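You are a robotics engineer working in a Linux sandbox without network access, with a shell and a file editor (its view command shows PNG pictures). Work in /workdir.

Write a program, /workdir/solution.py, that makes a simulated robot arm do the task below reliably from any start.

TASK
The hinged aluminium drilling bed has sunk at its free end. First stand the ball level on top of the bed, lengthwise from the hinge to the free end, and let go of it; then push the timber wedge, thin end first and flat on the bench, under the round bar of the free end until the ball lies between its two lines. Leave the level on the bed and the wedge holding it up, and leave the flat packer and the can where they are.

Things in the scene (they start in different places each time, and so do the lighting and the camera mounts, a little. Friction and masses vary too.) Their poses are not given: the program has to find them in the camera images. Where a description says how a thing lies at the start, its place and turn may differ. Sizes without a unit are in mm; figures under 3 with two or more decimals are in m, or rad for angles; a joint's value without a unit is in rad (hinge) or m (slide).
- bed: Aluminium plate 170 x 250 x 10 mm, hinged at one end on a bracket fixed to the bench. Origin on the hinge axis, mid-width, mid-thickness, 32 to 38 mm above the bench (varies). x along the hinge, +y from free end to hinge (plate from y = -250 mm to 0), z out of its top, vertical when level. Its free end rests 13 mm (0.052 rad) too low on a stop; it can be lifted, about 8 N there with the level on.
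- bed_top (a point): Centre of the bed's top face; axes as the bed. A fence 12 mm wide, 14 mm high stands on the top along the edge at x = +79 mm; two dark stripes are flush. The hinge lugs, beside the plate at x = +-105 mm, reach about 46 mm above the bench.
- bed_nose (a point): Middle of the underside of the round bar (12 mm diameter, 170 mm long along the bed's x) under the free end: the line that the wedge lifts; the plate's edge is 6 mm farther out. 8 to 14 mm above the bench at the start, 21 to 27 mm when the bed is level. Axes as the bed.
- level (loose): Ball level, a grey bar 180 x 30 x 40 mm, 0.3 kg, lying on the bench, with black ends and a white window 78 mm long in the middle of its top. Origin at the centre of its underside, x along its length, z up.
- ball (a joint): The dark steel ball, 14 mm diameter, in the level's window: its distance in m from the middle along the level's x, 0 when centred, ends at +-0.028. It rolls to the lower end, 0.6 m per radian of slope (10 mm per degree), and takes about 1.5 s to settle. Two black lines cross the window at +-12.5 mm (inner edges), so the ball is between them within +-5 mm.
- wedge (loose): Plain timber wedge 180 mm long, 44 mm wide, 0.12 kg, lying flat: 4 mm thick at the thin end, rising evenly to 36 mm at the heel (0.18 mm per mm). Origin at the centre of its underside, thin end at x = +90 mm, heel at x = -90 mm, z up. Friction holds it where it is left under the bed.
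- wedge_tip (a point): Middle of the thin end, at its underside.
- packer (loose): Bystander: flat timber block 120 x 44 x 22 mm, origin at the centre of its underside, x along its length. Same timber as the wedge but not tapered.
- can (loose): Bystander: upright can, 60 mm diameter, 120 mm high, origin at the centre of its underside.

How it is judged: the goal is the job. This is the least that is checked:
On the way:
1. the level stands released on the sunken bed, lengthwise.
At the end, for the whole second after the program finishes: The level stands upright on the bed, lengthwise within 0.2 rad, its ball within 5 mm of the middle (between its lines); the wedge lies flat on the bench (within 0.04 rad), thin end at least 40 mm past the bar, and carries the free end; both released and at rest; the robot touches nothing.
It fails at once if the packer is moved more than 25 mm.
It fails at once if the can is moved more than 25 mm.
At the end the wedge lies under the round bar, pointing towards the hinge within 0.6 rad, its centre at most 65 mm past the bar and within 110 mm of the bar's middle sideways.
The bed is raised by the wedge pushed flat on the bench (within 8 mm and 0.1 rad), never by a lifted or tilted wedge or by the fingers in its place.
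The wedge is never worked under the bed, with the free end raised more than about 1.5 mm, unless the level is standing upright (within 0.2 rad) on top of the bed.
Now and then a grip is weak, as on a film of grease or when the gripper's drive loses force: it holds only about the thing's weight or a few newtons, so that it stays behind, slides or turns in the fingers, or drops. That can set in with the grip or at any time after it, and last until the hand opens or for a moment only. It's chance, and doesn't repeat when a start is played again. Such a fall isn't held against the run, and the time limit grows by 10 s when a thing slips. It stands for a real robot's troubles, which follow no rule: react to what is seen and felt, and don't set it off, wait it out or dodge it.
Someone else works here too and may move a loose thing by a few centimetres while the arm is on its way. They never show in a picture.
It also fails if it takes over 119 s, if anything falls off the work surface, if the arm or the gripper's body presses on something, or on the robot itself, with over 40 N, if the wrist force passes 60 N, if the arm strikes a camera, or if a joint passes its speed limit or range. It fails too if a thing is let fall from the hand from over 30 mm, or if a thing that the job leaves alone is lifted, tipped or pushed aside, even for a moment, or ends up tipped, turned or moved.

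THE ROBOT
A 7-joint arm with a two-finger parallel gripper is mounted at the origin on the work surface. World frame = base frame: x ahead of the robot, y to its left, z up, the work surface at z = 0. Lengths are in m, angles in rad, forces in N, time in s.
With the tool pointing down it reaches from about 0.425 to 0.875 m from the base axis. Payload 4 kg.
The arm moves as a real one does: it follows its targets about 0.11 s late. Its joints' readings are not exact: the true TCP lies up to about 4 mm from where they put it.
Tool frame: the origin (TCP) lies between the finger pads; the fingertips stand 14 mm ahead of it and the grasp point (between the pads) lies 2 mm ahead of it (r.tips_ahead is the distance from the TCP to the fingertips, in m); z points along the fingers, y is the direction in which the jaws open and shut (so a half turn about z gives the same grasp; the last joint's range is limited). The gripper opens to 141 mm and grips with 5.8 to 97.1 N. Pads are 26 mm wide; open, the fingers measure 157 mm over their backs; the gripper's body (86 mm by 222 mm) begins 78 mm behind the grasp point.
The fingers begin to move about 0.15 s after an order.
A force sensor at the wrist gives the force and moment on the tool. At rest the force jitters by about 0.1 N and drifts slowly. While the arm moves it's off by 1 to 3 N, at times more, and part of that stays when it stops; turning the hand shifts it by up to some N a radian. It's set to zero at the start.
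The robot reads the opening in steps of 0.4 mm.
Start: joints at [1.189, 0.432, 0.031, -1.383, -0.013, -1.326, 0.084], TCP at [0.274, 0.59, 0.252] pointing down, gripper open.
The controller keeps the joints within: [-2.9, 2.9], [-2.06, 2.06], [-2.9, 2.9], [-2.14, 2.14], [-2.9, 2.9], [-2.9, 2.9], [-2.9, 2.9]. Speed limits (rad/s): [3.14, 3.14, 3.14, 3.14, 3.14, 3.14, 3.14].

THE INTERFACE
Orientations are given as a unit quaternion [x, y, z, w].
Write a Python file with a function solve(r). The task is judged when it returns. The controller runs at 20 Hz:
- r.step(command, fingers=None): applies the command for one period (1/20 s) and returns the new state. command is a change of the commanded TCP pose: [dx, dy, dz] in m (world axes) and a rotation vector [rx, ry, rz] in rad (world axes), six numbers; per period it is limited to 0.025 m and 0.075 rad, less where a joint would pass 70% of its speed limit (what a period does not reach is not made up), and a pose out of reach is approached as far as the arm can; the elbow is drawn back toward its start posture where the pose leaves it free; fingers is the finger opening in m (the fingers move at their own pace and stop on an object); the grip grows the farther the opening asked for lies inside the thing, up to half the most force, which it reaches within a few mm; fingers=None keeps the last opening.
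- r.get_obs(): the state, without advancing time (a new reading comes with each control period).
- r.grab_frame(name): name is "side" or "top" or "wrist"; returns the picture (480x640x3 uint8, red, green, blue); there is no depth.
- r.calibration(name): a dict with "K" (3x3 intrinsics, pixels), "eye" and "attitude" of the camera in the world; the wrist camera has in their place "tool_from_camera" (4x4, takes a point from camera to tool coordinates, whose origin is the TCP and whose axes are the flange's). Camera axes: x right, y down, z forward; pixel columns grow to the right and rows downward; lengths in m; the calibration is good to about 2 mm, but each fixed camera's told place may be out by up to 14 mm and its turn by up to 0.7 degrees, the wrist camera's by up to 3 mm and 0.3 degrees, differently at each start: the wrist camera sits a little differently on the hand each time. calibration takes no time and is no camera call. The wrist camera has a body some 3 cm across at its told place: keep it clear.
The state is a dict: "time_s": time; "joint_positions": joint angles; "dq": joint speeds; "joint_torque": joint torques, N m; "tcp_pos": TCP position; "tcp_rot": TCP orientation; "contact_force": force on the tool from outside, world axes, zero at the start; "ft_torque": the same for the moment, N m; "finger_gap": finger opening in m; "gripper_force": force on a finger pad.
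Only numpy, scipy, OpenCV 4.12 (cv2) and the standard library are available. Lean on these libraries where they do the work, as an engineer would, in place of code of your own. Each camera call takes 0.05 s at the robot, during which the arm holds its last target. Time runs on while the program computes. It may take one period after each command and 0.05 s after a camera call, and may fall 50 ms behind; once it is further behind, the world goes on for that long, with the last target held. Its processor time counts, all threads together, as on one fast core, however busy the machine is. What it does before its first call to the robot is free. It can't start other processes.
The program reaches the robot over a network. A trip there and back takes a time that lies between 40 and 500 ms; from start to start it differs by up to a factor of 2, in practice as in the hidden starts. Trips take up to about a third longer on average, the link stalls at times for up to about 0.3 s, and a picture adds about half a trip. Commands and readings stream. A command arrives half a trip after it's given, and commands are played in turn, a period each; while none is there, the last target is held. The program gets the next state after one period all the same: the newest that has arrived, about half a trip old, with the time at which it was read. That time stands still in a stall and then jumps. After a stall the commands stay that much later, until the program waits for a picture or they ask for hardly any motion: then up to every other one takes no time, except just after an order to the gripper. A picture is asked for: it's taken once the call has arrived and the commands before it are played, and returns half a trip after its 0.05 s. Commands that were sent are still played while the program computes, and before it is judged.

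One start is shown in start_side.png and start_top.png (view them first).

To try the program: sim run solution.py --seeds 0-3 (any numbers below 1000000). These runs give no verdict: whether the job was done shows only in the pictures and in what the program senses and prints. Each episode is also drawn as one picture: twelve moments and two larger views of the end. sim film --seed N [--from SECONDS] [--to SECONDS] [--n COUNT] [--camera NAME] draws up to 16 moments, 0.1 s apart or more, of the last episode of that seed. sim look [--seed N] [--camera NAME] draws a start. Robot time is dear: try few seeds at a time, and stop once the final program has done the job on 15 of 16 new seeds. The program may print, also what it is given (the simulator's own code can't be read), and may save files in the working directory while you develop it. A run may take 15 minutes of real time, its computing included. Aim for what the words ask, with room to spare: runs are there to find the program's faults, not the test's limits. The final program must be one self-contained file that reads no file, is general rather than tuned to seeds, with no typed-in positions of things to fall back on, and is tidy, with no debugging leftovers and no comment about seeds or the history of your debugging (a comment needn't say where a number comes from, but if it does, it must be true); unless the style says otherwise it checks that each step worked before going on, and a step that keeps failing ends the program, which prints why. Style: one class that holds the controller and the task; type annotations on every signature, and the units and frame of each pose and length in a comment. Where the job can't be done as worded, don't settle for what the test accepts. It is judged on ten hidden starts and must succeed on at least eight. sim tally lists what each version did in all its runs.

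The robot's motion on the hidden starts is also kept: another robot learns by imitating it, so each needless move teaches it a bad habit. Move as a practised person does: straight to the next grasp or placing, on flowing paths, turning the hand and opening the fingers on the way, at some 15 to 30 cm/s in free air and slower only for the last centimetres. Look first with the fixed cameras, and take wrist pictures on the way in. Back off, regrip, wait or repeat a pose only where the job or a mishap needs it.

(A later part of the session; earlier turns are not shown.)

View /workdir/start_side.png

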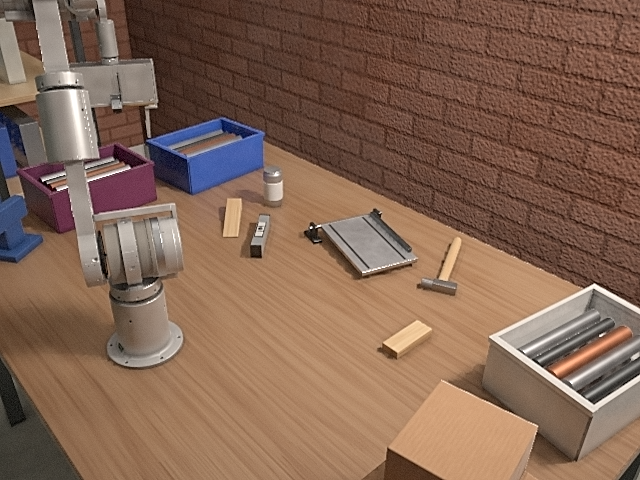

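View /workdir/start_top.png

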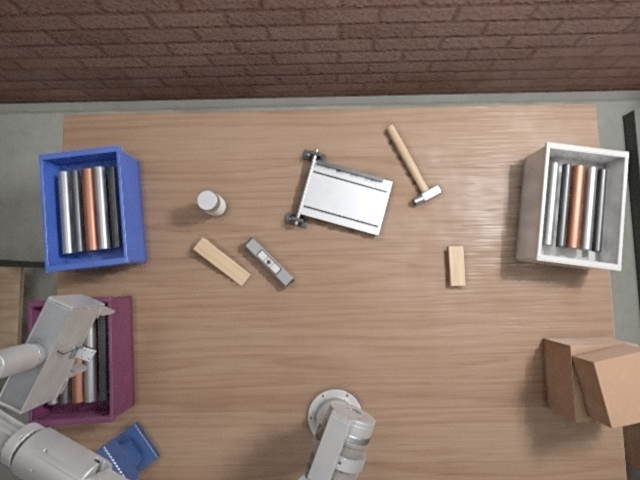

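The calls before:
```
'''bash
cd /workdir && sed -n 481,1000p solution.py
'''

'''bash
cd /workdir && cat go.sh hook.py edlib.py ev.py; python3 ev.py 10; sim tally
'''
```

```text
    window, middle = np.abs(x) < 0.0441, np.abs(y) < 0.0051
    places = np.arange(-0.029, 0.0291, cell / 2)
    ball = (np.hypot(x[window] - places[:, None, None], y[middle, None]) < 0.0066).mean(axis=1)
    profiles = gaussian_filter1d(drawing[len(y) // 2, window] * (1 - ball) + 0.15 * ball, blur)
    seen = level_top(view, level, x[window][2:-2], y[middle]).mean(axis=0, keepdims=True)
    scores = cv2.matchTemplate(profiles.astype(np.float32), seen, cv2.TM_CCOEFF_NORMED).max(axis=1)
    return min(likeness, float(scores.max()) - 0.2), level, float(places[np.argmax(scores)])


# -------------------------------------------------------------------------------------- planning
def finger_boxes(inner: float, opening: float) -> list[Array]:
    """Boxes (m, hand frame) that the fingers sweep between two openings (m)."""
    box = np.array([(-0.013, inner / 2, -0.014), (0.013, opening / 2 + 0.010, 0.080)])
    return [box, np.sort(box * (1, -1, 1), axis=0)]


def thing_box(name: str) -> Array:
    """Box (m, own frame) round a thing, reaching up so that taller things' tops fall within it."""
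    length, width, _, _ = SIZE[name]
    return np.array([(-length / 2, -width / 2, 0.0), (length / 2, width / 2, 0.2)])


def clearance(points: Array, frames: Array, boxes: Sequence[Any]) -> Array:
    """For each frame (pose, world), the least distance (m) from its boxes to points (m, world)."""
    origins = frames[:, :3, 3]
    near = (points[:, :2] > origins[:, :2].min(axis=0) - 0.22) & (points[:, :2] < origins[:, :2].max(axis=0) + 0.22)
    offsets = (points[near.all(axis=1)].T - origins[..., None]).astype(np.float32)
    local = frames[:, :3, :3].transpose(0, 2, 1).astype(np.float32) @ offsets
    least = np.ones(len(frames))
    for lower, upper in np.float32(boxes)[..., None]:
        out = np.maximum(lower - local, local - upper)
        distance = np.sqrt((np.maximum(out, 0) ** 2).sum(axis=1)) + np.minimum(out.max(axis=1), 0)
        least = np.minimum(least, distance.min(axis=1, initial=1.0))
    return least


def crowding(room: Array | float, margin: float = MARGIN) -> Array:
    """Cost of having only room (m) where margin (m) is wanted."""
    return (np.maximum(margin - room, 0) / 0.01) ** 2 + 10 * np.clip(1 - room / 0.005, 0, 1)


def strain(hands: Array) -> float:
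    """Cost of hand poses (world) that near the limits of the arm's reach or of its last joint."""
    reach = np.linalg.norm(hands[:, :3, 3] + TCP_TO_WRIST * hands[:, :3, 2] - SHOULDER, axis=1)
    beyond = np.abs(reach - np.clip(reach, *WRIST_REACH)).max()
    twist = np.arctan2(hands[:, 1, 0], hands[:, 0, 0]) - np.arctan2(hands[:, 1, 3], hands[:, 0, 3])
    return float((beyond / 0.025) ** 2 + 50 * (np.cos(twist).min() < np.cos(WRIST_RANGE)))


def cheapest(options: Sequence[tuple[float, Any]], penalty: Callable[[Any], float]) -> Any:
    """Of (cost, option) pairs, the option whose cost plus penalty is least."""
    best, least = None, np.inf
    for cost, option in sorted(options, key=lambda pair: pair[0]):
        if cost >= least:
            break
        total = cost + penalty(option)
        if total < least:
            best, least = option, total
    return best


def leg_times(states: Array, speeds: Array | float) -> Array:
    """Time (s) for each leg between hand states at speeds (m/s)."""
    legs = np.diff(states, axis=0)
    travel, turn = np.linalg.norm(legs[:, :3], axis=1), np.linalg.norm(legs[:, 3:], axis=1)
    return np.maximum(travel / speeds, turn / TURN_RATE) + 1e-6


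def effort(start: Array, end: Array) -> float:
    """Cost of going between two hand poses (world): the time, and a little for turning at all."""
    states = np.array([state_of(start), state_of(end)])
    return float(leg_times(states, CRUISE)[0] + 0.2 * abs(states[1, 3] - states[0, 3]))


def flow(states: Array, speeds: Array | float, blend: int = 10) -> Array:
    """One hand state per period through states, with starts, corners and stops eased over blend periods."""
    times = np.r_[0, np.cumsum(leg_times(states, speeds))]
    ticks = np.linspace(0, times[-1], int(np.ceil(times[-1] / PERIOD)) + 1)
    path = np.stack([np.interp(ticks, times, column) for column in states.T], axis=1)
    kernel = np.hanning(blend + 3)[1:-1]
    path = np.pad(path, ((blend // 2, blend // 2), (0, 0)), mode="edge")
    return convolve1d(path, kernel / kernel.sum(), axis=0, mode="nearest")[1:]


class BedLeveller:
    """The arm's controller and the task. A step that goes wrong raises RuntimeError."""

    def __init__(self, robot: Any) -> None:
        self.robot = robot
        self.obs: dict[str, Any] = robot.get_obs()
        self.cameras = {name: robot.calibration(name) for name in ("top", "side", "wrist")}
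        self.sent = self.hand()  # last commanded hand pose (m, world)
        self.opening = float(self.obs["finger_gap"])  # last commanded finger opening (m)
        self.poses: dict[str, Array] = {}  # things that are not in the hand (m, world)
        self.shapes = {name: top_points(name) for name in SIZE if name != "flange"}  # m, own frames
        self.clutter = np.zeros((0, 3))  # m, world
        self.top_error = np.zeros(3)  # correction to the top camera's told place (m, world)
        self.wrist_error = np.zeros(3)  # correction to the wrist camera's place (m, world)
        self.doubt = TOP_ERROR  # how far the scene may be off until the wrist camera has seen it (m)
        self.held: Optional[str] = None
        self.in_hand = np.eye(4)  # the held thing's pose (m, hand frame)
        self.weak = False  # whether the grip on the held thing has faltered
        self.give = 0.008  # how far the hand stays behind its target when it pushes the wedge (m)
        self.free_force = np.zeros(3)  # force reading without contact (N, world)
        self.level_placed = False
        self.ball: Optional[float] = None  # last reading, if still true (m towards the hinge)
        self.done = False

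    # ------------------------------------------------------------------------------------ motion
    def hand(self) -> Array:
        """The measured hand pose (m, world)."""
        return pose_from_quat(self.obs["tcp_pos"], self.obs["tcp_rot"]) @ HAND_FROM_TOOL

    def send(self, hand: Array) -> None:
        """Command a hand pose (m, world) for one period."""
        turn = Rotation.from_matrix(hand[:3, :3] @ self.sent[:3, :3].T).as_rotvec()
        self.obs = self.robot.step(np.r_[hand[:3, 3] - self.sent[:3, 3], turn], self.opening)
        self.sent = hand

    def wait(self, seconds: float, until: Callable[[], bool] = lambda: False) -> bool:
        """Hold still for at most seconds; True if the condition came about."""
        for _ in range(round(seconds / PERIOD)):
            self.send(self.sent)
            if until():
                return True
        return False

    def grip_lost(self) -> bool:
        """Whether the fingers have closed past the thing that they should hold."""
        return self.held is not None and self.obs["finger_gap"] < SIZE[self.held][1] - 0.003

    def follow(self, path: Array, opening: Optional[float] = None, at: int = 0) -> None:
        """Play hand states, ordering a finger opening (m) at index at; stop on a slip or a bump."""
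        usual = np.array(self.obs["contact_force"])
        for index, state in enumerate(path):
            if opening is not None and index >= at % len(path):
                self.opening = opening
            stride = state - state_of(self.sent)
            self.send(hand_of(state))
            if self.grip_lost():
                name = self.held
                self.put_on_support(name, self.hand() @ self.in_hand)
                self.held = None
                for share in (0.75, 0.5, 0.25):
                    self.send(hand_of(state_of(self.sent) + share * stride))
                raise RuntimeError(f"the {name} slipped out of the fingers")
            if self.held and not self.weak and self.obs["gripper_force"] < FIRM:
                self.weak = True
                if self.held == "wedge":  # held by its heel it will droop, and must not be dragged along
                    self.pull_over(path, index)
                    raise RuntimeError("the grip on the wedge went weak")
            jolt = self.obs["contact_force"] - usual
            usual += 0.05 * jolt
            if np.linalg.norm(jolt) > 20:
                self.give_way(jolt)
                raise RuntimeError("the hand met something on its way")

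    def pull_over(self, path: Array, index: int) -> None:
        """From index on a path of hand states, go to the nearest one with free bench under the load."""
        lowered = np.array([hand_of(state) for state in path])
        lowered[:, 2, 3] -= (lowered @ self.in_hand)[:, 2, 3]
        free = self.room(self.obstacles(), lowered, SIZE[self.held][1] + 0.026) > 0.008
        free[[0, -1]] = True
        stop = min(np.flatnonzero(free), key=lambda other: abs(other - index - 2))
        way = path[index:stop + 1] if stop > index else path[stop:index + 1][::-1]
        self.follow(flow(np.vstack([way, way[-1]]), CRUISE, blend=4))

    def give_way(self, force: Array) -> None:
        """Draw the target back to where the hand was stopped, and 3 mm along the force (N, world)."""
        back = state_of(self.hand())
        back[:3] += 0.003 * force / np.linalg.norm(force)
        for state in flow(np.array([state_of(self.sent), back]), 0.4, blend=0):
            self.send(hand_of(state))

    def obstacles(self, *ignore: str) -> Array:
        """Points (m, world) on top of everything on the bench but the named things."""
        return np.vstack([self.clutter] + [apply(pose, self.shapes[name])
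                                           for name, pose in self.poses.items() if name not in ignore])

    def room(self, points: Array, hands: Array, opening: float) -> Array:
        """Clearance (m) to points (m, world) of the hand and its load, at hand poses (world)."""
        least = clearance(points, hands, [*BODY_BOXES, *finger_boxes(opening, opening)])
        if self.held:
            least = np.minimum(least, clearance(points, hands @ self.in_hand, [thing_box(self.held)]))
        return least

    def route(self, goal: Array, rise: float = 0.0, drop: float = 0.0, opening: Optional[float] = None,
              speed: float = CRUISE) -> Array:
        """The quickest clear path of hand states to a hand pose (world).

        It rises by at least rise (m) first, and comes down by at least drop (m) at the end.
        """
        start, end = state_of(self.sent), state_of(goal)
        points, loose = self.obstacles(), self.obstacles("bed")
        opening = max(self.opening, opening or 0.0)
        margin = MARGIN + self.doubt
        shares = np.linspace(0, 1, 7)[:, None]
        sideways = np.array([start[1] - end[1], end[0] - start[0], 0, 0, 0])
        speeds = np.r_[min(speed, 0.2), np.full(6, speed), min(speed, APPROACH)]
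        options = []
        for more_rise, more_drop, bow in product((0, 0.025, 0.055, 0.1), (0, 0.025, 0.055, 0.1),
                                                 (0, -0.08, 0.08, -0.18, 0.18)):
            first = start + (0, 0, rise + more_rise, 0, 0)
            last = end + np.r_[(drop + more_drop) * goal[:3, 2], 0, 0]
            states = np.vstack([start, first + shares * (last - first) + bow * np.sin(np.pi * shares) * sideways, end])
            options.append((leg_times(states, speeds).sum() + 0.3 * abs(bow), states))

        def penalty(states: Array) -> float:
            """Cost of crowding and strain along the eased path through hand states."""
            hands = np.array([hand_of(state) for state in flow(states, speeds)[2::2]])
            cost = 0.5 * crowding(self.room(points, hands, opening), margin).sum() + strain(hands)
            if self.held:  # a load can droop or drop, so it had better not pass over loose things
                below = thing_box(self.held) - ((0, 0, 0.3), (0, 0, 0))
                cost += 0.15 * (clearance(loose, hands @ self.in_hand, [below]) < 0.01).sum()
            return float(cost)

        return flow(cheapest(options, penalty), speeds)

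    def touch_down(self, goal: Array, early: float) -> None:
        """Lower the load to a hand pose (world), feeling for its support from early (m) above it."""
        self.free_force = np.array(self.obs["contact_force"])
        start, end = state_of(self.sent), state_of(goal)
        height, speed, stamp = start[2], 0.0, None
        for tick in range(1, round(6.0 / PERIOD)):
            measured = self.obs["tcp_pos"][2]
            pressing = self.obs["contact_force"][2] - self.free_force[2]
            if pressing > (TOUCH if measured < end[2] + 0.003 else 14.0):  # a tilted load is pressed flat
                self.send(hand_of(np.r_[state_of(self.sent)[:2], measured - 0.0003, state_of(self.sent)[3:]]))
                return
            if measured < end[2] - 0.004 or self.grip_lost():
                return  # a load in a weak grip gives way without pushing back
            speed = min(speed + 0.015, 0.1, np.sqrt(CREEP ** 2 + 0.4 * max(height - end[2] - early - 0.001, 0)))
            if speed > 2 * CREEP or self.obs["time_s"] != stamp:  # no creeping on stale readings
                # The arm is stiff: past the earliest contact, the target stays close to the last reading.
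                height = min(height, max(height - PERIOD * speed, min(end[2] + early, measured) - 0.003))
            stamp = self.obs["time_s"]
            state = start + (end - start) * np.sin(np.pi / 2 * min(tick / 10, 1)) ** 2
            self.send(hand_of(np.r_[state[:2], height, state[3:]]))
        raise RuntimeError(f"the {self.held} did not come down on its support")

    def let_go(self) -> None:
        """Open the fingers round the load, which rests on its support."""
        name, width, hand = self.held, SIZE[self.held][1], self.hand()
        self.poses[name] = hand @ self.in_hand
        self.held = None
        # A push leaves the arm sprung: its target comes back first, or the hand would jump forward.
        target = state_of(self.sent)
        if np.linalg.norm(hand[:2, 3] - target[:2]) > 0.004:
            self.follow(flow(np.array([target, [*hand[:2, 3], *target[2:]]]), 0.15, blend=2))
        self.opening = width + 0.026
        if not self.wait(2.0, lambda: self.obs["finger_gap"] > width + 0.002):
            raise RuntimeError("the fingers did not open")

    # ----------------------------------------------------------------------------------- looking
    def picture(self, name: str) -> View:
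        """A view from the named camera; in the wrist camera's, the hand is blanked out."""
        if name == "wrist":
            self.wait(PERIOD)
        image = self.robot.grab_frame(name)
        self.obs = self.robot.get_obs()
        camera = self.cameras[name]
        if name != "wrist":
            eye = camera["eye"] + (self.top_error if name == "top" else 0)
            return make_view(image, camera["K"], pose_from_quat(eye, camera["attitude"]))
< truncated lines 265-278 >
...f) -> None:
        """Find everything with the fixed cameras."""
        top, side = self.picture("top"), self.picture("side")
        fits = {name: search_bench(top, name)[0] for name in ("bed", "level", "can")}
        fits["bed"] = orient_bed(top, fits["bed"][1])
        # Part of the wedge can pass for the packer, so the two are chosen as a pair that lies apart.
        pairs = [pair for pair in product(search_bench(top, "wedge"), search_bench(top, "packer"))
                 if np.linalg.norm(pair[0][1][:3, 3] - pair[1][1][:3, 3]) > 0.05]
        if not pairs:
            raise RuntimeError("the wedge and the packer cannot be told apart")
        fits["wedge"], fits["packer"] = max(pairs, key=lambda pair: pair[0][0] + pair[1][0])
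        for name, (quality, _) in fits.items():
            if quality < GOOD_FIT[name]:
                raise RuntimeError(f"the top camera does not show the {name}")
        self.poses = {name: pose for name, (_, pose) in fits.items()}
        self.poses["wedge"] = orient_wedge(top, side, self.poses["wedge"])
        self.clutter = find_clutter(top, side, self.poses)
        quality, flange = search(top, "flange", [np.eye(4)], grid(0.036, 0.003), 0.003, (0.02, 0.02, 0, 0, 0))[0]
        if quality > GOOD_FIT["flange"]:
            self.shift_scene(-flange[:3, 3])

    def shift_scene(self, shift: Array) -> None:
        """Correct the top camera, and all that it has placed, by a shift (m, world)."""
        self.top_error = self.top_error + shift
        self.clutter = self.clutter + shift
        self.poses = {name: pose_of(shift) @ pose for name, pose in self.poses.items()}

    def on_bed(self, x: float, y: float, yaw: float) -> Array:
        """Pose (world) of a thing that stands on the sunken bed at x, y (m) and yaw (bed frame)."""
        return self.poses["bed"] @ pose_of((x, y, top_height("bed", x)), 0, -BED_SAG) @ pose_of((0, 0, 0), yaw)

    def put_on_support(self, name: str, pose: Array) -> None:
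        """Record a thing as lying on the bench or the bed, straight below a pose (world)."""
        local = relative(self.poses["bed"], pose)
        x, y, z = local[:3, 3]
        over_bed = abs(x) < SIZE["bed"][0] / 2 and abs(y) < SIZE["bed"][1] / 2 and z > 0.015
        self.poses[name] = self.on_bed(x, y, yaw_of(local)) if over_bed else pose_of((*pose[:2, 3], 0), yaw_of(pose))

    def sight(self, view: View, name: str, wide: bool = False) -> bool:
        """Update a thing's pose from a wrist view, near where it was or, if wide, all around."""
        pose = self.poses[name]
        if name == "wedge" and self.wedge_in_place():
            view = without(view, [apply(self.poses["bed"], top_outline("bed"))])
        if wide:
            turns = np.linspace(0, 2 * np.pi, 48, endpoint=False)[:24 if name == "level" else 48]
            starts = [pose_of((*pose[:2, 3], z), yaw_of(pose)) for z in (0.0, 0.018, 0.034)]
            fits = [search(view, name, turned(start, turns), grid(0.13, 0.008), 0.008, ANY_SLOPE, sides=False)[0]
                    for start in starts]
        else:
            ways = (0, np.pi) if name == "wedge" else (0,)
            fits = [search(view, name, turned(pose, way + np.linspace(-0.32, 0.32, 9)), grid(0.055, 0.005), 0.005,
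                           ANY_HEIGHT if name == "level" else FLAT, keep=2)[0] for way in ways]
        quality, pose = max(fits, key=lambda fit: fit[0])
        if quality < GOOD_FIT[name]:
            return False
        if abs(pose[2, 3]) < 0.008 and abs(pitch_of(pose)) < 0.06:  # it lies on the bench
            if name == "level":  # whose known height then shows the wrist camera's error
                self.wrist_error[2] -= pose[2, 3]
            pose = pose_of((*pose[:2, 3], 0), yaw_of(pose))
        self.poses[name] = pose
        return True

    def sight_load(self, view: View) -> float:
        """Update the load's place in the hand from a wrist view.

        Returns how much earlier (m) than that place implies it may meet its support.
        """
        name, hand = self.held, self.hand()
        load = hand @ self.in_hand
        slides = np.array(list(product(np.linspace(-0.036, 0.036, 25), np.linspace(-0.004, 0.004, 5), [0])))
        quality, pose = search(view, name, [load], slides @ load[:3, :3].T, 0.002, (0.01, 0.005, 0.005, 0.02, 0))[0]
        if not end_shows(view, name, pose):
            quality, pose = refine(view, name, load, (0, 0.005, 0.005, 0.02, 0), 0.004)
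        slide, _, lift = relative(load, pose)[:3, 3]
        if quality < 0.7 * GOOD_FIT[name]:  # little of a wedge shows with its heel towards the camera
            return HOVER[name] if name == "level" else 0.004
        if abs(lift) > 0.007:  # it has sunk or turned in the jaws
            return min(abs(lift) + 0.005, HOVER[name])
        # The level is placed by what this camera sees of it and the bed, the wedge at the height it came from.
        self.in_hand = self.in_hand @ pose_of((slide, 0, lift if name == "level" else 0))
        return 0.003 + 0.004 * self.weak if name == "level" else 0.002 + max(-lift - 0.001, 0)

    def read_level(self, camera: str) -> Optional[float]:
        """The ball's offset towards the hinge (m), if the camera shows the level lying as it should."""
        view = self.picture(camera)
        if camera == "wrist" and not self.sight(view, "level"):
            return None
        level = self.poses["level"]
        level = level if relative(self.poses["bed"], level)[0, 0] > 0 else level @ HALF_TURN
        for reach in (0.012, 0.048):
            likeness, pose, ball = find_ball(view, level, reach)
            if likeness > 0.55 and self.lengthwise_on_bed(pose):
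                self.poses["level"] = pose
                return ball
        return None

    def lengthwise_on_bed(self, level: Array) -> bool:
        """Whether a level at this pose (world) stands on the bed's plate, along it."""
        local = relative(self.poses["bed"], level)
        x, y, z = local[:3, 3]
        return (abs(x) < 0.05 and -0.055 < y < 0.07 and abs(z - top_height("bed", x)) < 0.015
                and abs(local[1, 0]) < 0.15 and abs(local[2, 0]) < 0.1)

    def wedge_depth(self, wedge: Array) -> float:
        """How far (m) the tip of a wedge at this pose (world) is past the bar, along the wedge."""
        local = relative(self.poses["bed"], wedge)
        return float((local[0, 3] - BAR_X + 0.022 * abs(local[1, 0])) / local[0, 0] + 0.09)

    def wedge_in_place(self) -> bool:
        """Whether the wedge lies on the bench with its tip at or under the bar, towards the hinge."""
        wedge = self.poses["wedge"]
        local = relative(self.poses["bed"], wedge)
        if local[0, 0] < np.cos(0.52) or wedge[2, 3] > 0.008:
            return False
        depth = self.wedge_depth(wedge)
        return -0.04 < depth < 0.16 and abs(local[1, 3] + (0.09 - depth) * local[1, 0]) < 0.075

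    # ---------------------------------------------------------------------------------- planning
    def plan_lane(self) -> tuple[Array, Array]:
        """Poses (world) of the wedge before the push and at its deepest, clear of the other things."""
        points = self.obstacles("bed", "level", "wedge")
        options = []
        for y, yaw, gap in product(np.linspace(-0.06, 0.06, 9), np.linspace(-0.42, 0.42, 13), (0.02, 0.014)):
            crossing = self.poses["bed"] @ pose_of((BAR_X, y, -self.poses["bed"][2, 3]), yaw)
            back = gap / np.cos(yaw) + 0.022 * abs(np.tan(yaw))
            lane = np.array([crossing @ pose_of((depth - 0.09, 0, 0)) for depth in (-back, 0.05, FULL_DEPTH)])
            options.append((4 * abs(y) + 1.5 * abs(yaw) + 50 * (0.02 - gap), lane))

        def penalty(lane: Array) -> float:
            """Cost of crowding and strain with the wedge at these poses (world), held by its heel."""
            hands = lane @ pose_of((-0.07, 0, 0.022))
            room = min(clearance(points, lane, [thing_box("wedge")]).min(),
                       clearance(points, hands, [*BODY_BOXES, *finger_boxes(0.044, 0.07)]).min())
            return float(crowding(room, 0.025)) + strain(hands)

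        lane = cheapest(options, penalty)
        return lane[0], lane[-1]

    def hindrance(self, hand: Array, points: Array) -> float:
        """Cost of ending the push at a hand pose (world): points (m, world) in the way, the ball hidden."""
        room = clearance(points, hand[None], [*BODY_BOXES, *finger_boxes(0.044, 0.044)])[0]
        window = self.poses["level"][:3, 3] + (0, 0, 0.04) - 0.046 * self.poses["bed"][:3, 0]
        ray = self.cameras["top"]["eye"] - window
        wrist = hand[:3, 3] + TCP_TO_WRIST * hand[:3, 2] - window
        passing = np.linalg.norm(np.cross(wrist, ray)) / np.linalg.norm(ray)
        return float(crowding(room, 0.008)) + (max(WRIST_RADIUS - passing, 0) / 0.015) ** 2

    def plan_grasp(self, name: str, ends: Sequence[Array]) -> tuple[Array, float]:
        """Hand pose (world) and finger opening (m) to take a thing to one of the poses ends (world)."""
        thing, width = self.poses[name], SIZE[name][1]
        points = self.obstacles(name)
        if name == "level":
            height, places = 0.026, [(5 * abs(x), x) for x in np.linspace(-0.06, 0.06, 7)]
        else:  # the heel has to stay clear of the bed; a hold farther forward means a second grip
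            height, places = 0.022, [(4 * (x + 0.071), x) for x in (-0.071, -0.062, -0.04, -0.02, 0.0)]
        options = []
        for (cost, x), lean, way in product(places, np.linspace(-0.6, 0.6, 9), (np.eye(4), HALF_TURN)):
            grip = pose_of((x, 0, height + 0.006 * abs(lean)), 0, lean) @ way  # thing's frame
            hand = thing @ grip
            onward, end = min(((effort(hand, end @ grip), end @ grip) for end in ends), key=lambda pair: pair[0])
            cost += abs(lean) + effort(self.sent, hand) + onward
            options += [(cost + 4 * (0.07 - spare), (hand, width + spare, end))
                        for spare in (0.07, 0.05, 0.034, 0.02)]

        def room(hand: Array, opening: float) -> float:
            """Clearance (m) on the last stretch down to a hand pose (world) at an opening (m)."""
            hands = np.array([hand @ pose_of((0, 0, back)) for back in (0, 0.05)])
            return float(clearance(points, hands, [*BODY_BOXES, *finger_boxes(width, opening)]).min())

        def penalty(option: tuple[Array, float, Array]) -> float:
            """Cost of a grasp: hand pose, opening (m) and hand pose at the end (world)."""
            hand, opening, end = option
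            hindrance = min(self.hindrance(end, points), REGRIP) if name == "wedge" else 0.0
            return float(crowding(room(hand, opening))) + strain(np.array([hand, end])) + hindrance

        hand, opening, _ = cheapest(options, penalty)
        if room(hand, opening) < 0.002:
            raise RuntimeError(f"there is no room for the hand at the {name}")
        return hand, opening

    def look_from(self, name: str, grasp: Array, opening: float, back: float) -> View:
        """Go to at least back (m) short of a grasp (hand pose, world) and take a wrist picture."""
        centre = relative(grasp, self.poses[name])[0, 3]
        ahead = np.clip(centre - 0.046, -0.045, 0.045)  # the camera sits ahead of the fingers
        points = self.obstacles(name)
        margin = MARGIN + self.doubt
        goal = cheapest([(10 * more, grasp @ pose_of((ahead, 0, back + more))) for more in (0, 0.025, 0.05, 0.08)],
                        lambda hand: float(crowding(self.room(points, hand[None], opening)[0], margin)))
        self.leave_for(goal, opening)
        return self.picture("wrist")

    def leave_for(self, goal: Array, opening: float) -> None:
        """Take the empty hand to a hand pose (world), setting the opening (m) once it is up."""
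        start = self.sent[2, 3]
        low = self.room(self.obstacles(), self.sent[None], 0.0)[0] < 0.01 or start < 0.06
        path = self.route(goal, rise=0.05 * low, opening=opening)
        self.follow(path, opening, at=int(np.argmax(path[:, 2] > start + 0.035)) if low else 0)

    # -------------------------------------------------------------------------------------- task
    def approach(self, name: str, ends: Sequence[Array]) -> None:
        """Bring the open hand over a thing bound for one of the poses ends (world), and sight it."""
        grasp, opening = self.plan_grasp(name, ends)
        view = self.look_from(name, grasp, opening, 0.075)
        expected = self.poses[name]
        if not self.sight(view, name):
            view = self.look_from(name, grasp, opening, 0.2)
            if not self.sight(view, name, wide=True):
                quality, pose = search_bench(self.picture("top"), name)[0]
                if quality > GOOD_FIT[name] + 0.1:
                    self.poses[name] = pose
                raise RuntimeError(f"the {name} is not lying upright under the hand")
        seen = self.poses[name]
        shift = (seen - expected)[:3, 3] * (1, 1, 0)
        # A small offset is the top camera's error, which the neighbours share; a large one is a move.
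        shift *= np.interp(np.linalg.norm(shift), (TOP_ERROR - 0.003, TOP_ERROR + 0.003), (1, 0))
        if self.doubt:
            self.shift_scene(shift)
            self.poses[name] = seen
            self.doubt = min(self.doubt, np.linalg.norm((seen - expected)[:2, 3] - shift[:2]) / 3)
        elif name == "wedge" and not self.wedge_in_place():
            self.clutter[np.linalg.norm(self.clutter - seen[:3, 3], axis=1) < 0.3] += shift
        can = self.poses["can"]
        if share_in_view(view, edge_model("can", 0.01), can) > 0.6:
            quality, can = search(view, "can", [can], grid(0.04, 0.004), 0.004, keep=1)[0]
            if quality > GOOD_FIT["can"]:
                self.poses["can"] = can

    def grasp(self, name: str, ends: Sequence[Array]) -> None:
        """Take hold of a thing that has been sighted and is bound for one of the poses ends (world)."""
        hand, opening = self.plan_grasp(name, ends)
        width = SIZE[name][1]
        from_above = self.sent[2, 3] > hand[2, 3] + 0.03
        if from_above:
            self.opening = opening
        self.follow(self.route(hand, drop=0.04 * from_above, speed=APPROACH), width - 0.006, at=-5)
        self.free_force = np.array(self.obs["contact_force"])
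        firm = self.wait(1.4, lambda: self.obs["gripper_force"] > FIRM or self.obs["finger_gap"] < width - 0.004)
        if not firm or abs(self.obs["finger_gap"] - width) > 0.003:
            self.opening = width + 0.026
            self.wait(0.4)
            raise RuntimeError(f"the fingers got no firm hold of the {name}")
        local = relative(self.hand(), self.poses.pop(name))  # the jaws have centred and squared it
        self.in_hand = pose_of((local[0, 3], 0, local[2, 3]), 0 if local[0, 0] > 0 else np.pi, pitch_of(local))
```

```text
#!/bin/bash
# usage: go.sh SEEDS [VERIFY] [extra hook]
cd /workdir; (cat solution.py hook.py; echo "VERIFY=${2:-0}"; [ -n "$3" ] && cat $3) > dev.py
sim run dev.py --seeds $1 > last.txt 2>&1; cat last.txt
python3 - <<'P'
import re,os
s=None
for l in open('/workdir/last.txt'):
    m=re.match(r'seed (\d+):',l)
    if m: s=m.group(1)
    m=re.search(r'/workdir/data/r_\d+.pkl',l)
    if m: os.replace(m.group(0),f'/workdir/data/seed{s}.pkl')
P

# ---------------- development hooks
import pickle, time, os
LOG={'pics':[],'steps':[],'ev':[]}
_B=BedLeveller
def _f(p): return None if p is None else np.round([*(p[:3,3]*1000),np.degrees(yaw_of(p)),np.degrees(pitch_of(p))],1).tolist()
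class Rec:
    def __init__(s,r): s.r=r
    def __getattr__(s,n): return getattr(s.r,n)
    def grab_frame(s,n):
        s.im=s.r.grab_frame(n); return s.im
class Dev(_B):
    phase=''
    def say(s,*a): LOG['ev'].append(f"{s.obs['time_s']:6.2f} "+' '.join(str(x) for x in a))
    def send(s,h):
        _B.send(s,h); LOG['steps'].append(dict(s.obs,cmd=state_of(h),op=s.opening,phase=s.phase,held=s.held))
    def picture(s,n):
        v=_B.picture(s,n)
        LOG['pics'].append(dict(n=n,im=s.robot.im,obs=s.obs,proj=v.projection,eye=v.eye,focal=v.focal,seen=v.seen>0,before=dict(s.poses),held=s.held,in_hand=s.in_hand,hand=s.hand(),fits=[]))
        s.say('pic',len(LOG['pics'])-1,n,'err',np.round((s.hand()-s.sent)[:3,3]*1000,1)); return v
def _wrap(n,show):
    def w(s,*a,**k):
        ph=s.phase; s.phase=n; t=time.process_time()
        try: out=getattr(_B,n)(s,*a,**k)
        finally: s.phase=ph
        s.say(n,show(s,a,out),f'cpu {time.process_time()-t:.2f}'); return out
    setattr(Dev,n,w)
_wrap('survey',lambda s,a,o:{n:_f(p) for n,p in s.poses.items()})
_wrap('shift_scene',lambda s,a,o:np.round(a[0]*1000,1))
def _moved(s,n):
    return _f(relative(LOG['pics'][-1]['before'][n],s.poses[n]))
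_wrap('sight',lambda s,a,o:(a[1],o,_f(s.poses[a[1]]),'moved',_moved(s,a[1]),'werr',round(float(s.wrist_error[2])*1000,1),LOG['pics'][-1]['fits'].append((a[1],s.poses[a[1]]))))
_wrap('sight_load',lambda s,a,o:(_f(LOG['pics'][-1]['in_hand']),_f(s.in_hand),o,LOG['pics'][-1]['fits'].append((s.held,s.hand()@s.in_hand))))
_wrap('plan_grasp',lambda s,a,o:(a[0],_f(relative(s.poses[a[0]],o[0])),round(o[1],3)))
_wrap('plan_lane',lambda s,a,o:_f(relative(s.poses['bed'],o[0])))
_wrap('route',lambda s,a,o:(len(o),'zmax',round(o[:,2].max(),3),'room',round(float(s.room(s.obstacles(),np.array([hand_of(x) for x in o]),s.opening).min()),3)))
_wrap('touch_down',lambda s,a,o:('z-goal',round(float(s.obs['tcp_pos'][2]-a[0][2,3])*1000,1),a[1:],np.round(s.obs['contact_force']-s.free_force,1),'bedz',round(s.poses['bed'][2,3]*1000,1)))
_wrap('read_level',lambda s,a,o:(None if o is None else round(float(o)*1000,2),LOG['pics'][-1]['fits'].append(('level',s.poses['level']))))
_wrap('slide',lambda s,a,o:(round(a[0]*1000,1),'depth',round(s.wedge_depth(s.hand()@s.in_hand)*1000,1),np.round(s.obs['contact_force']-s.free_force,1)))
_wrap('grasp',lambda s,a,o:(s.obs['finger_gap'],round(s.obs['gripper_force'],1)))
_wrap('let_go',lambda s,a,o:'')
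_search=search
def search(view,name,*a,**k):
    o=_search(view,name,*a,**k)
    if LOG['pics']: LOG['pics'][-1].setdefault('q',[]).append((name,round(o[0][0],2),o[0][1]))
    return o
_fb=find_ball
def find_ball(v,p,r):
    o=_fb(v,p,r); LOG['pics'][-1].setdefault('q',[]).append(('ball',round(o[0],2),p)); return o
def solve(r):
    d=Dev(Rec(r))
    try:
        d.run()
        if VERIFY and d.done:
            d.say('VERIFY')
            above=[w@pose_of((-0.06,0,0.15)) for w in turned(d.poses['level'],(0,np.pi))]
            d.leave_for(min(above,key=lambda h:abs(state_of(h)[3]-state_of(d.sent)[3])),0.14)
            b=d.read_level('wrist'); print('wrist check of ball, mm:',None if b is None else round(b*1000,2))
    finally:
        LOG['cal']=d.cameras; LOG['clutter']=d.clutter; LOG['poses']=d.poses
        name='/workdir/data/r_%d.pkl'%(int(LOG['pics'][0]['im'].astype(int).sum())%1000000)
        pickle.dump(LOG,open(name,'wb')); print(name)
class Ed:
    def __init__(s,f='solution.py'): s.f=f; s.s=open(f).read()
    def rep(s,a,b):
        assert s.s.count(a)==1,(s.s.count(a),a); s.s=s.s.replace(a,b)
    def between(s,a,b,new):
        assert s.s.count(a)==1,(s.s.count(a),a)
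        i=s.s.index(a); j=s.s.index(b,i); s.s=s.s[:i]+new+s.s[j:]
    def save(s): open(s.f,'w').write(s.s)
import pickle,sys,re
for s in sys.argv[1:]:
    L=pickle.load(open(f'data/seed{s}.pkl','rb'));print('== seed',s)
    for e in L['ev']:
        if ' pic ' in e: e=e.split(' err')[0]+' '+' '.join(f'{q[0]} {q[1]}' for q in L['pics'][int(e.split()[2])].get('q',[]))
        e=re.sub(r' cpu 0\.[01]\d','',e.replace('np.float64','').replace(', None','').replace('array',''))
        if 'let_go' in e or e.endswith('top '): continue
        print(re.sub(r'(\.\d{4})\d+',r'\1',e).replace('-0.0,','0,').replace("'",''))
== seed 10
  0.60 pic 1 side bed 0.84 level 0.76 can 0.74 wedge 0.69 packer 0.73 wedge 0.69 wedge 0.63 wedge 0.69 wedge 0.34 flange 0.78
  0.60 shift_scene [ 4.9 -5.4 -0. ]
  0.60 survey {bed: [642.8, 58.4, 0.0, 64.5, -0.0], level: [499.8, 233.7, 0.0, 123.0, -0.0], can: [602.9, 332.4, 0.0, -0.1, -0.0], wedge: [455.6, 384.6, 0.0, -0.3, -0.0], packer: [449.4, -381.3, 0.0, 154.4, -0.0]} cpu 1.75
  0.60 plan_grasp (level, [-20.0, 0.0, 27.8, 0, -17.2], 0.1)
  0.60 route (50, zmax, (0.252), room, 0.025)
  3.99 pic 2 wrist level 0.84
  3.99 sight (level, True, [495.7, 240.9, 0.0, 123.9, 0.0], moved, [8.3, -0.5, 0.0, 0.9, -0.0], werr, 1.6) cpu 0.35
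  3.99 shift_scene [-4.1  7.2  0. ]
  3.99 plan_grasp (level, [-20.0, 0.0, 27.8, 0, -17.2], 0.1)
  3.99 route (25, zmax, (0.089), room, 0.017)
  6.24 grasp (0.0296, 48.3)
  6.24 route (36, zmax, (0.107), room, 0.016)
  8.66 pic 3 wrist level 0.61 bed 0.85
  8.66 sight_load ([12.5, 0.0, -33.2, 0.0, 17.1], [5.3, 0.0, -32.7, 0.0, 17.1], 0.003)
  8.66 shift_scene [ 1.4 -1.5  0. ]
 10.32 touch_down (z-goal, -1.2, (0.003,), ([-2.8, -0.8, 12. ]), bedz, (2.1))
 10.82 plan_lane [-229.0, 0.0, -2.1, 0, -0.0]
 10.82 plan_grasp (wedge, [-71.0, 0.0, 23.8, 0.0, -17.2], 0.114)
 10.82 route (47, zmax, (0.111), room, 0.009)
 13.74 pic 4 wrist wedge 0.74 wedge 0.47
 13.74 sight (wedge, True, [452.1, 385.6, 0.0, -0.5, 0.0], moved, [-0.7, -4.7, 0.0, -0.2, -0.0], werr, 1.6)
 14.10 pic 5 top ball 0.78
 14.10 read_level (-28.0)
 14.10 plan_grasp (wedge, [-71.0, 0.0, 22.9, 0.0, -8.6], 0.114)
 14.10 route (21, zmax, (0.1), room, 0.035)
 15.89 grasp (0.0438, 48.6)
 15.89 route (72, zmax, (0.109), room, 0.014) cpu 0.50
 20.04 pic 6 wrist wedge 0.55
 20.04 sight_load ([66.0, 0.0, -32.2, 0.0, 8.4], [66.0, 0.0, -32.2, 0.0, 8.4], (0.0155)) cpu 0.65
 24.21 touch_down (z-goal, -4.6, ((0.0155),), ([-0.1, -0.1,  3.2]), bedz, (2.1))
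 24.66 plan_lane [-229.0, 0.0, -2.1, 0, -0.0]
 24.66 plan_grasp (wedge, [-71.0, 0.0, 22.0, 0, -0.0], 0.114)
 24.66 route (18, zmax, (0.092), room, 0.011)
 25.97 pic 7 wrist wedge 0.57 wedge 0.45
 25.97 sight (wedge, True, [550.8, -123.3, 0.0, 64.6, 0.0], moved, [22.4, 2.5, 4.8, -0.1, -0.1], werr, 1.6)
 26.27 pic 8 top ball 0.79
 26.27 read_level (-28.0) cpu 0.46
 26.27 plan_grasp (wedge, [-71.0, 0, 22.9, 0.0, -8.6], 0.114)
 26.27 route (20, zmax, (0.092), room, 0.035)
 28.16 grasp (0.0438, 48.5)
 30.73 slide (84.5, depth, 82.9, ([-3.5, -7.1, 11.8]))
 31.12 pic 9 top ball 0.77
 31.12 read_level (-27.0)
 31.77 plan_lane [-229.0, 0.0, -2.1, 0, -0.0]
 31.77 plan_grasp (wedge, [-71.0, 0.0, 22.0, 0.0, -0.0], 0.114)
 31.77 route (18, zmax, (0.097), room, 0.013)
 33.16 pic 10 wrist wedge 0.68 wedge 0.49
 33.16 sight (wedge, True, [573.8, -72.2, 0.0, 64.1, 0.0], moved, [7.3, 2.8, 0.6, -0.2, -0.6], werr, 1.6)
 33.16 plan_grasp (wedge, [-71.0, 0.0, 22.9, 0, -8.6], 0.114)
 33.16 route (22, zmax, (0.097), room, 0.035)
 35.01 grasp (0.0438, 48.5)
 36.78 slide (28.3, depth, 83.6, ([-2.9, -7.8,  9.9]))
 37.20 pic 11 top ball 0.8
 37.20 read_level (-14.75)
 38.88 slide (32.7, depth, 114.7, ([-3.1, -7.9, 10.4]))
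 39.27 pic 12 top ball 0.78
 39.27 read_level (-1.5)
 41.22 pic 13 top ball 0.78
 41.22 read_level (-1.5)
 41.22 VERIFY
 41.22 route (22, zmax, (0.181), room, 0.042)
 42.76 pic 14 wrist level 0.57 ball 0.76
 42.76 sight (level, True, [638.9, 72.8, 42.4, 63.9, -2.9], moved, [-4.5, 0.3, 8.1, -0.8, 0.0], werr, 1.6)
 42.76 read_level (-1.0) cpu 0.25
version 1, cap.py: 2 runs, on seeds 0-1; peak wrist force 0 N, highest fall 0 mm, largest shift of a thing to be left alone 0 mm
version 2, ex1.py: 1 runs, on seeds 0; peak wrist force 22 N, highest fall 0 mm, largest shift of a thing to be left alone 0 mm
version 3, ex2.py: 1 runs, on seeds 0; peak wrist force 3 N, highest fall 0 mm, largest shift of a thing to be left alone 0 mm
version 4, ex3.py: 1 runs, on seeds 0; peak wrist force 3 N, highest fall 0 mm, largest shift of a thing to be left alone 0 mm
version 5, dev.py: 1 runs, on seeds 0; peak wrist force 15 N, highest fall 0 mm, largest shift of a thing to be left alone 0 mm
version 6, dev.py: 4 runs, on seeds 0-3; peak wrist force 22 N, highest fall 1 mm, largest shift of a thing to be left alone 0 mm
version 7, dev.py: 4 runs, on seeds 3,5,14,25; peak wrist force 29 N, highest fall 1 mm, largest shift of a thing to be left alone 0 mm
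version 8, dev.py: 6 runs, on seeds 5,14,24,28,33,42; peak wrist force 21 N, highest fall 0 mm, largest shift of a thing to be left alone 0 mm
version 9, dev.py: 8 runs, on seeds 6-13; peak wrist force 25 N, highest fall 0 mm, largest shift of a thing to be left alone 0 mm
version 10, dev.py: 6 runs, on seeds 0,8,10,12-13,25; peak wrist force 27 N, highest fall 0 mm, largest shift of a thing to be left alone 0 mm
The program as it stands hasn't run.
```

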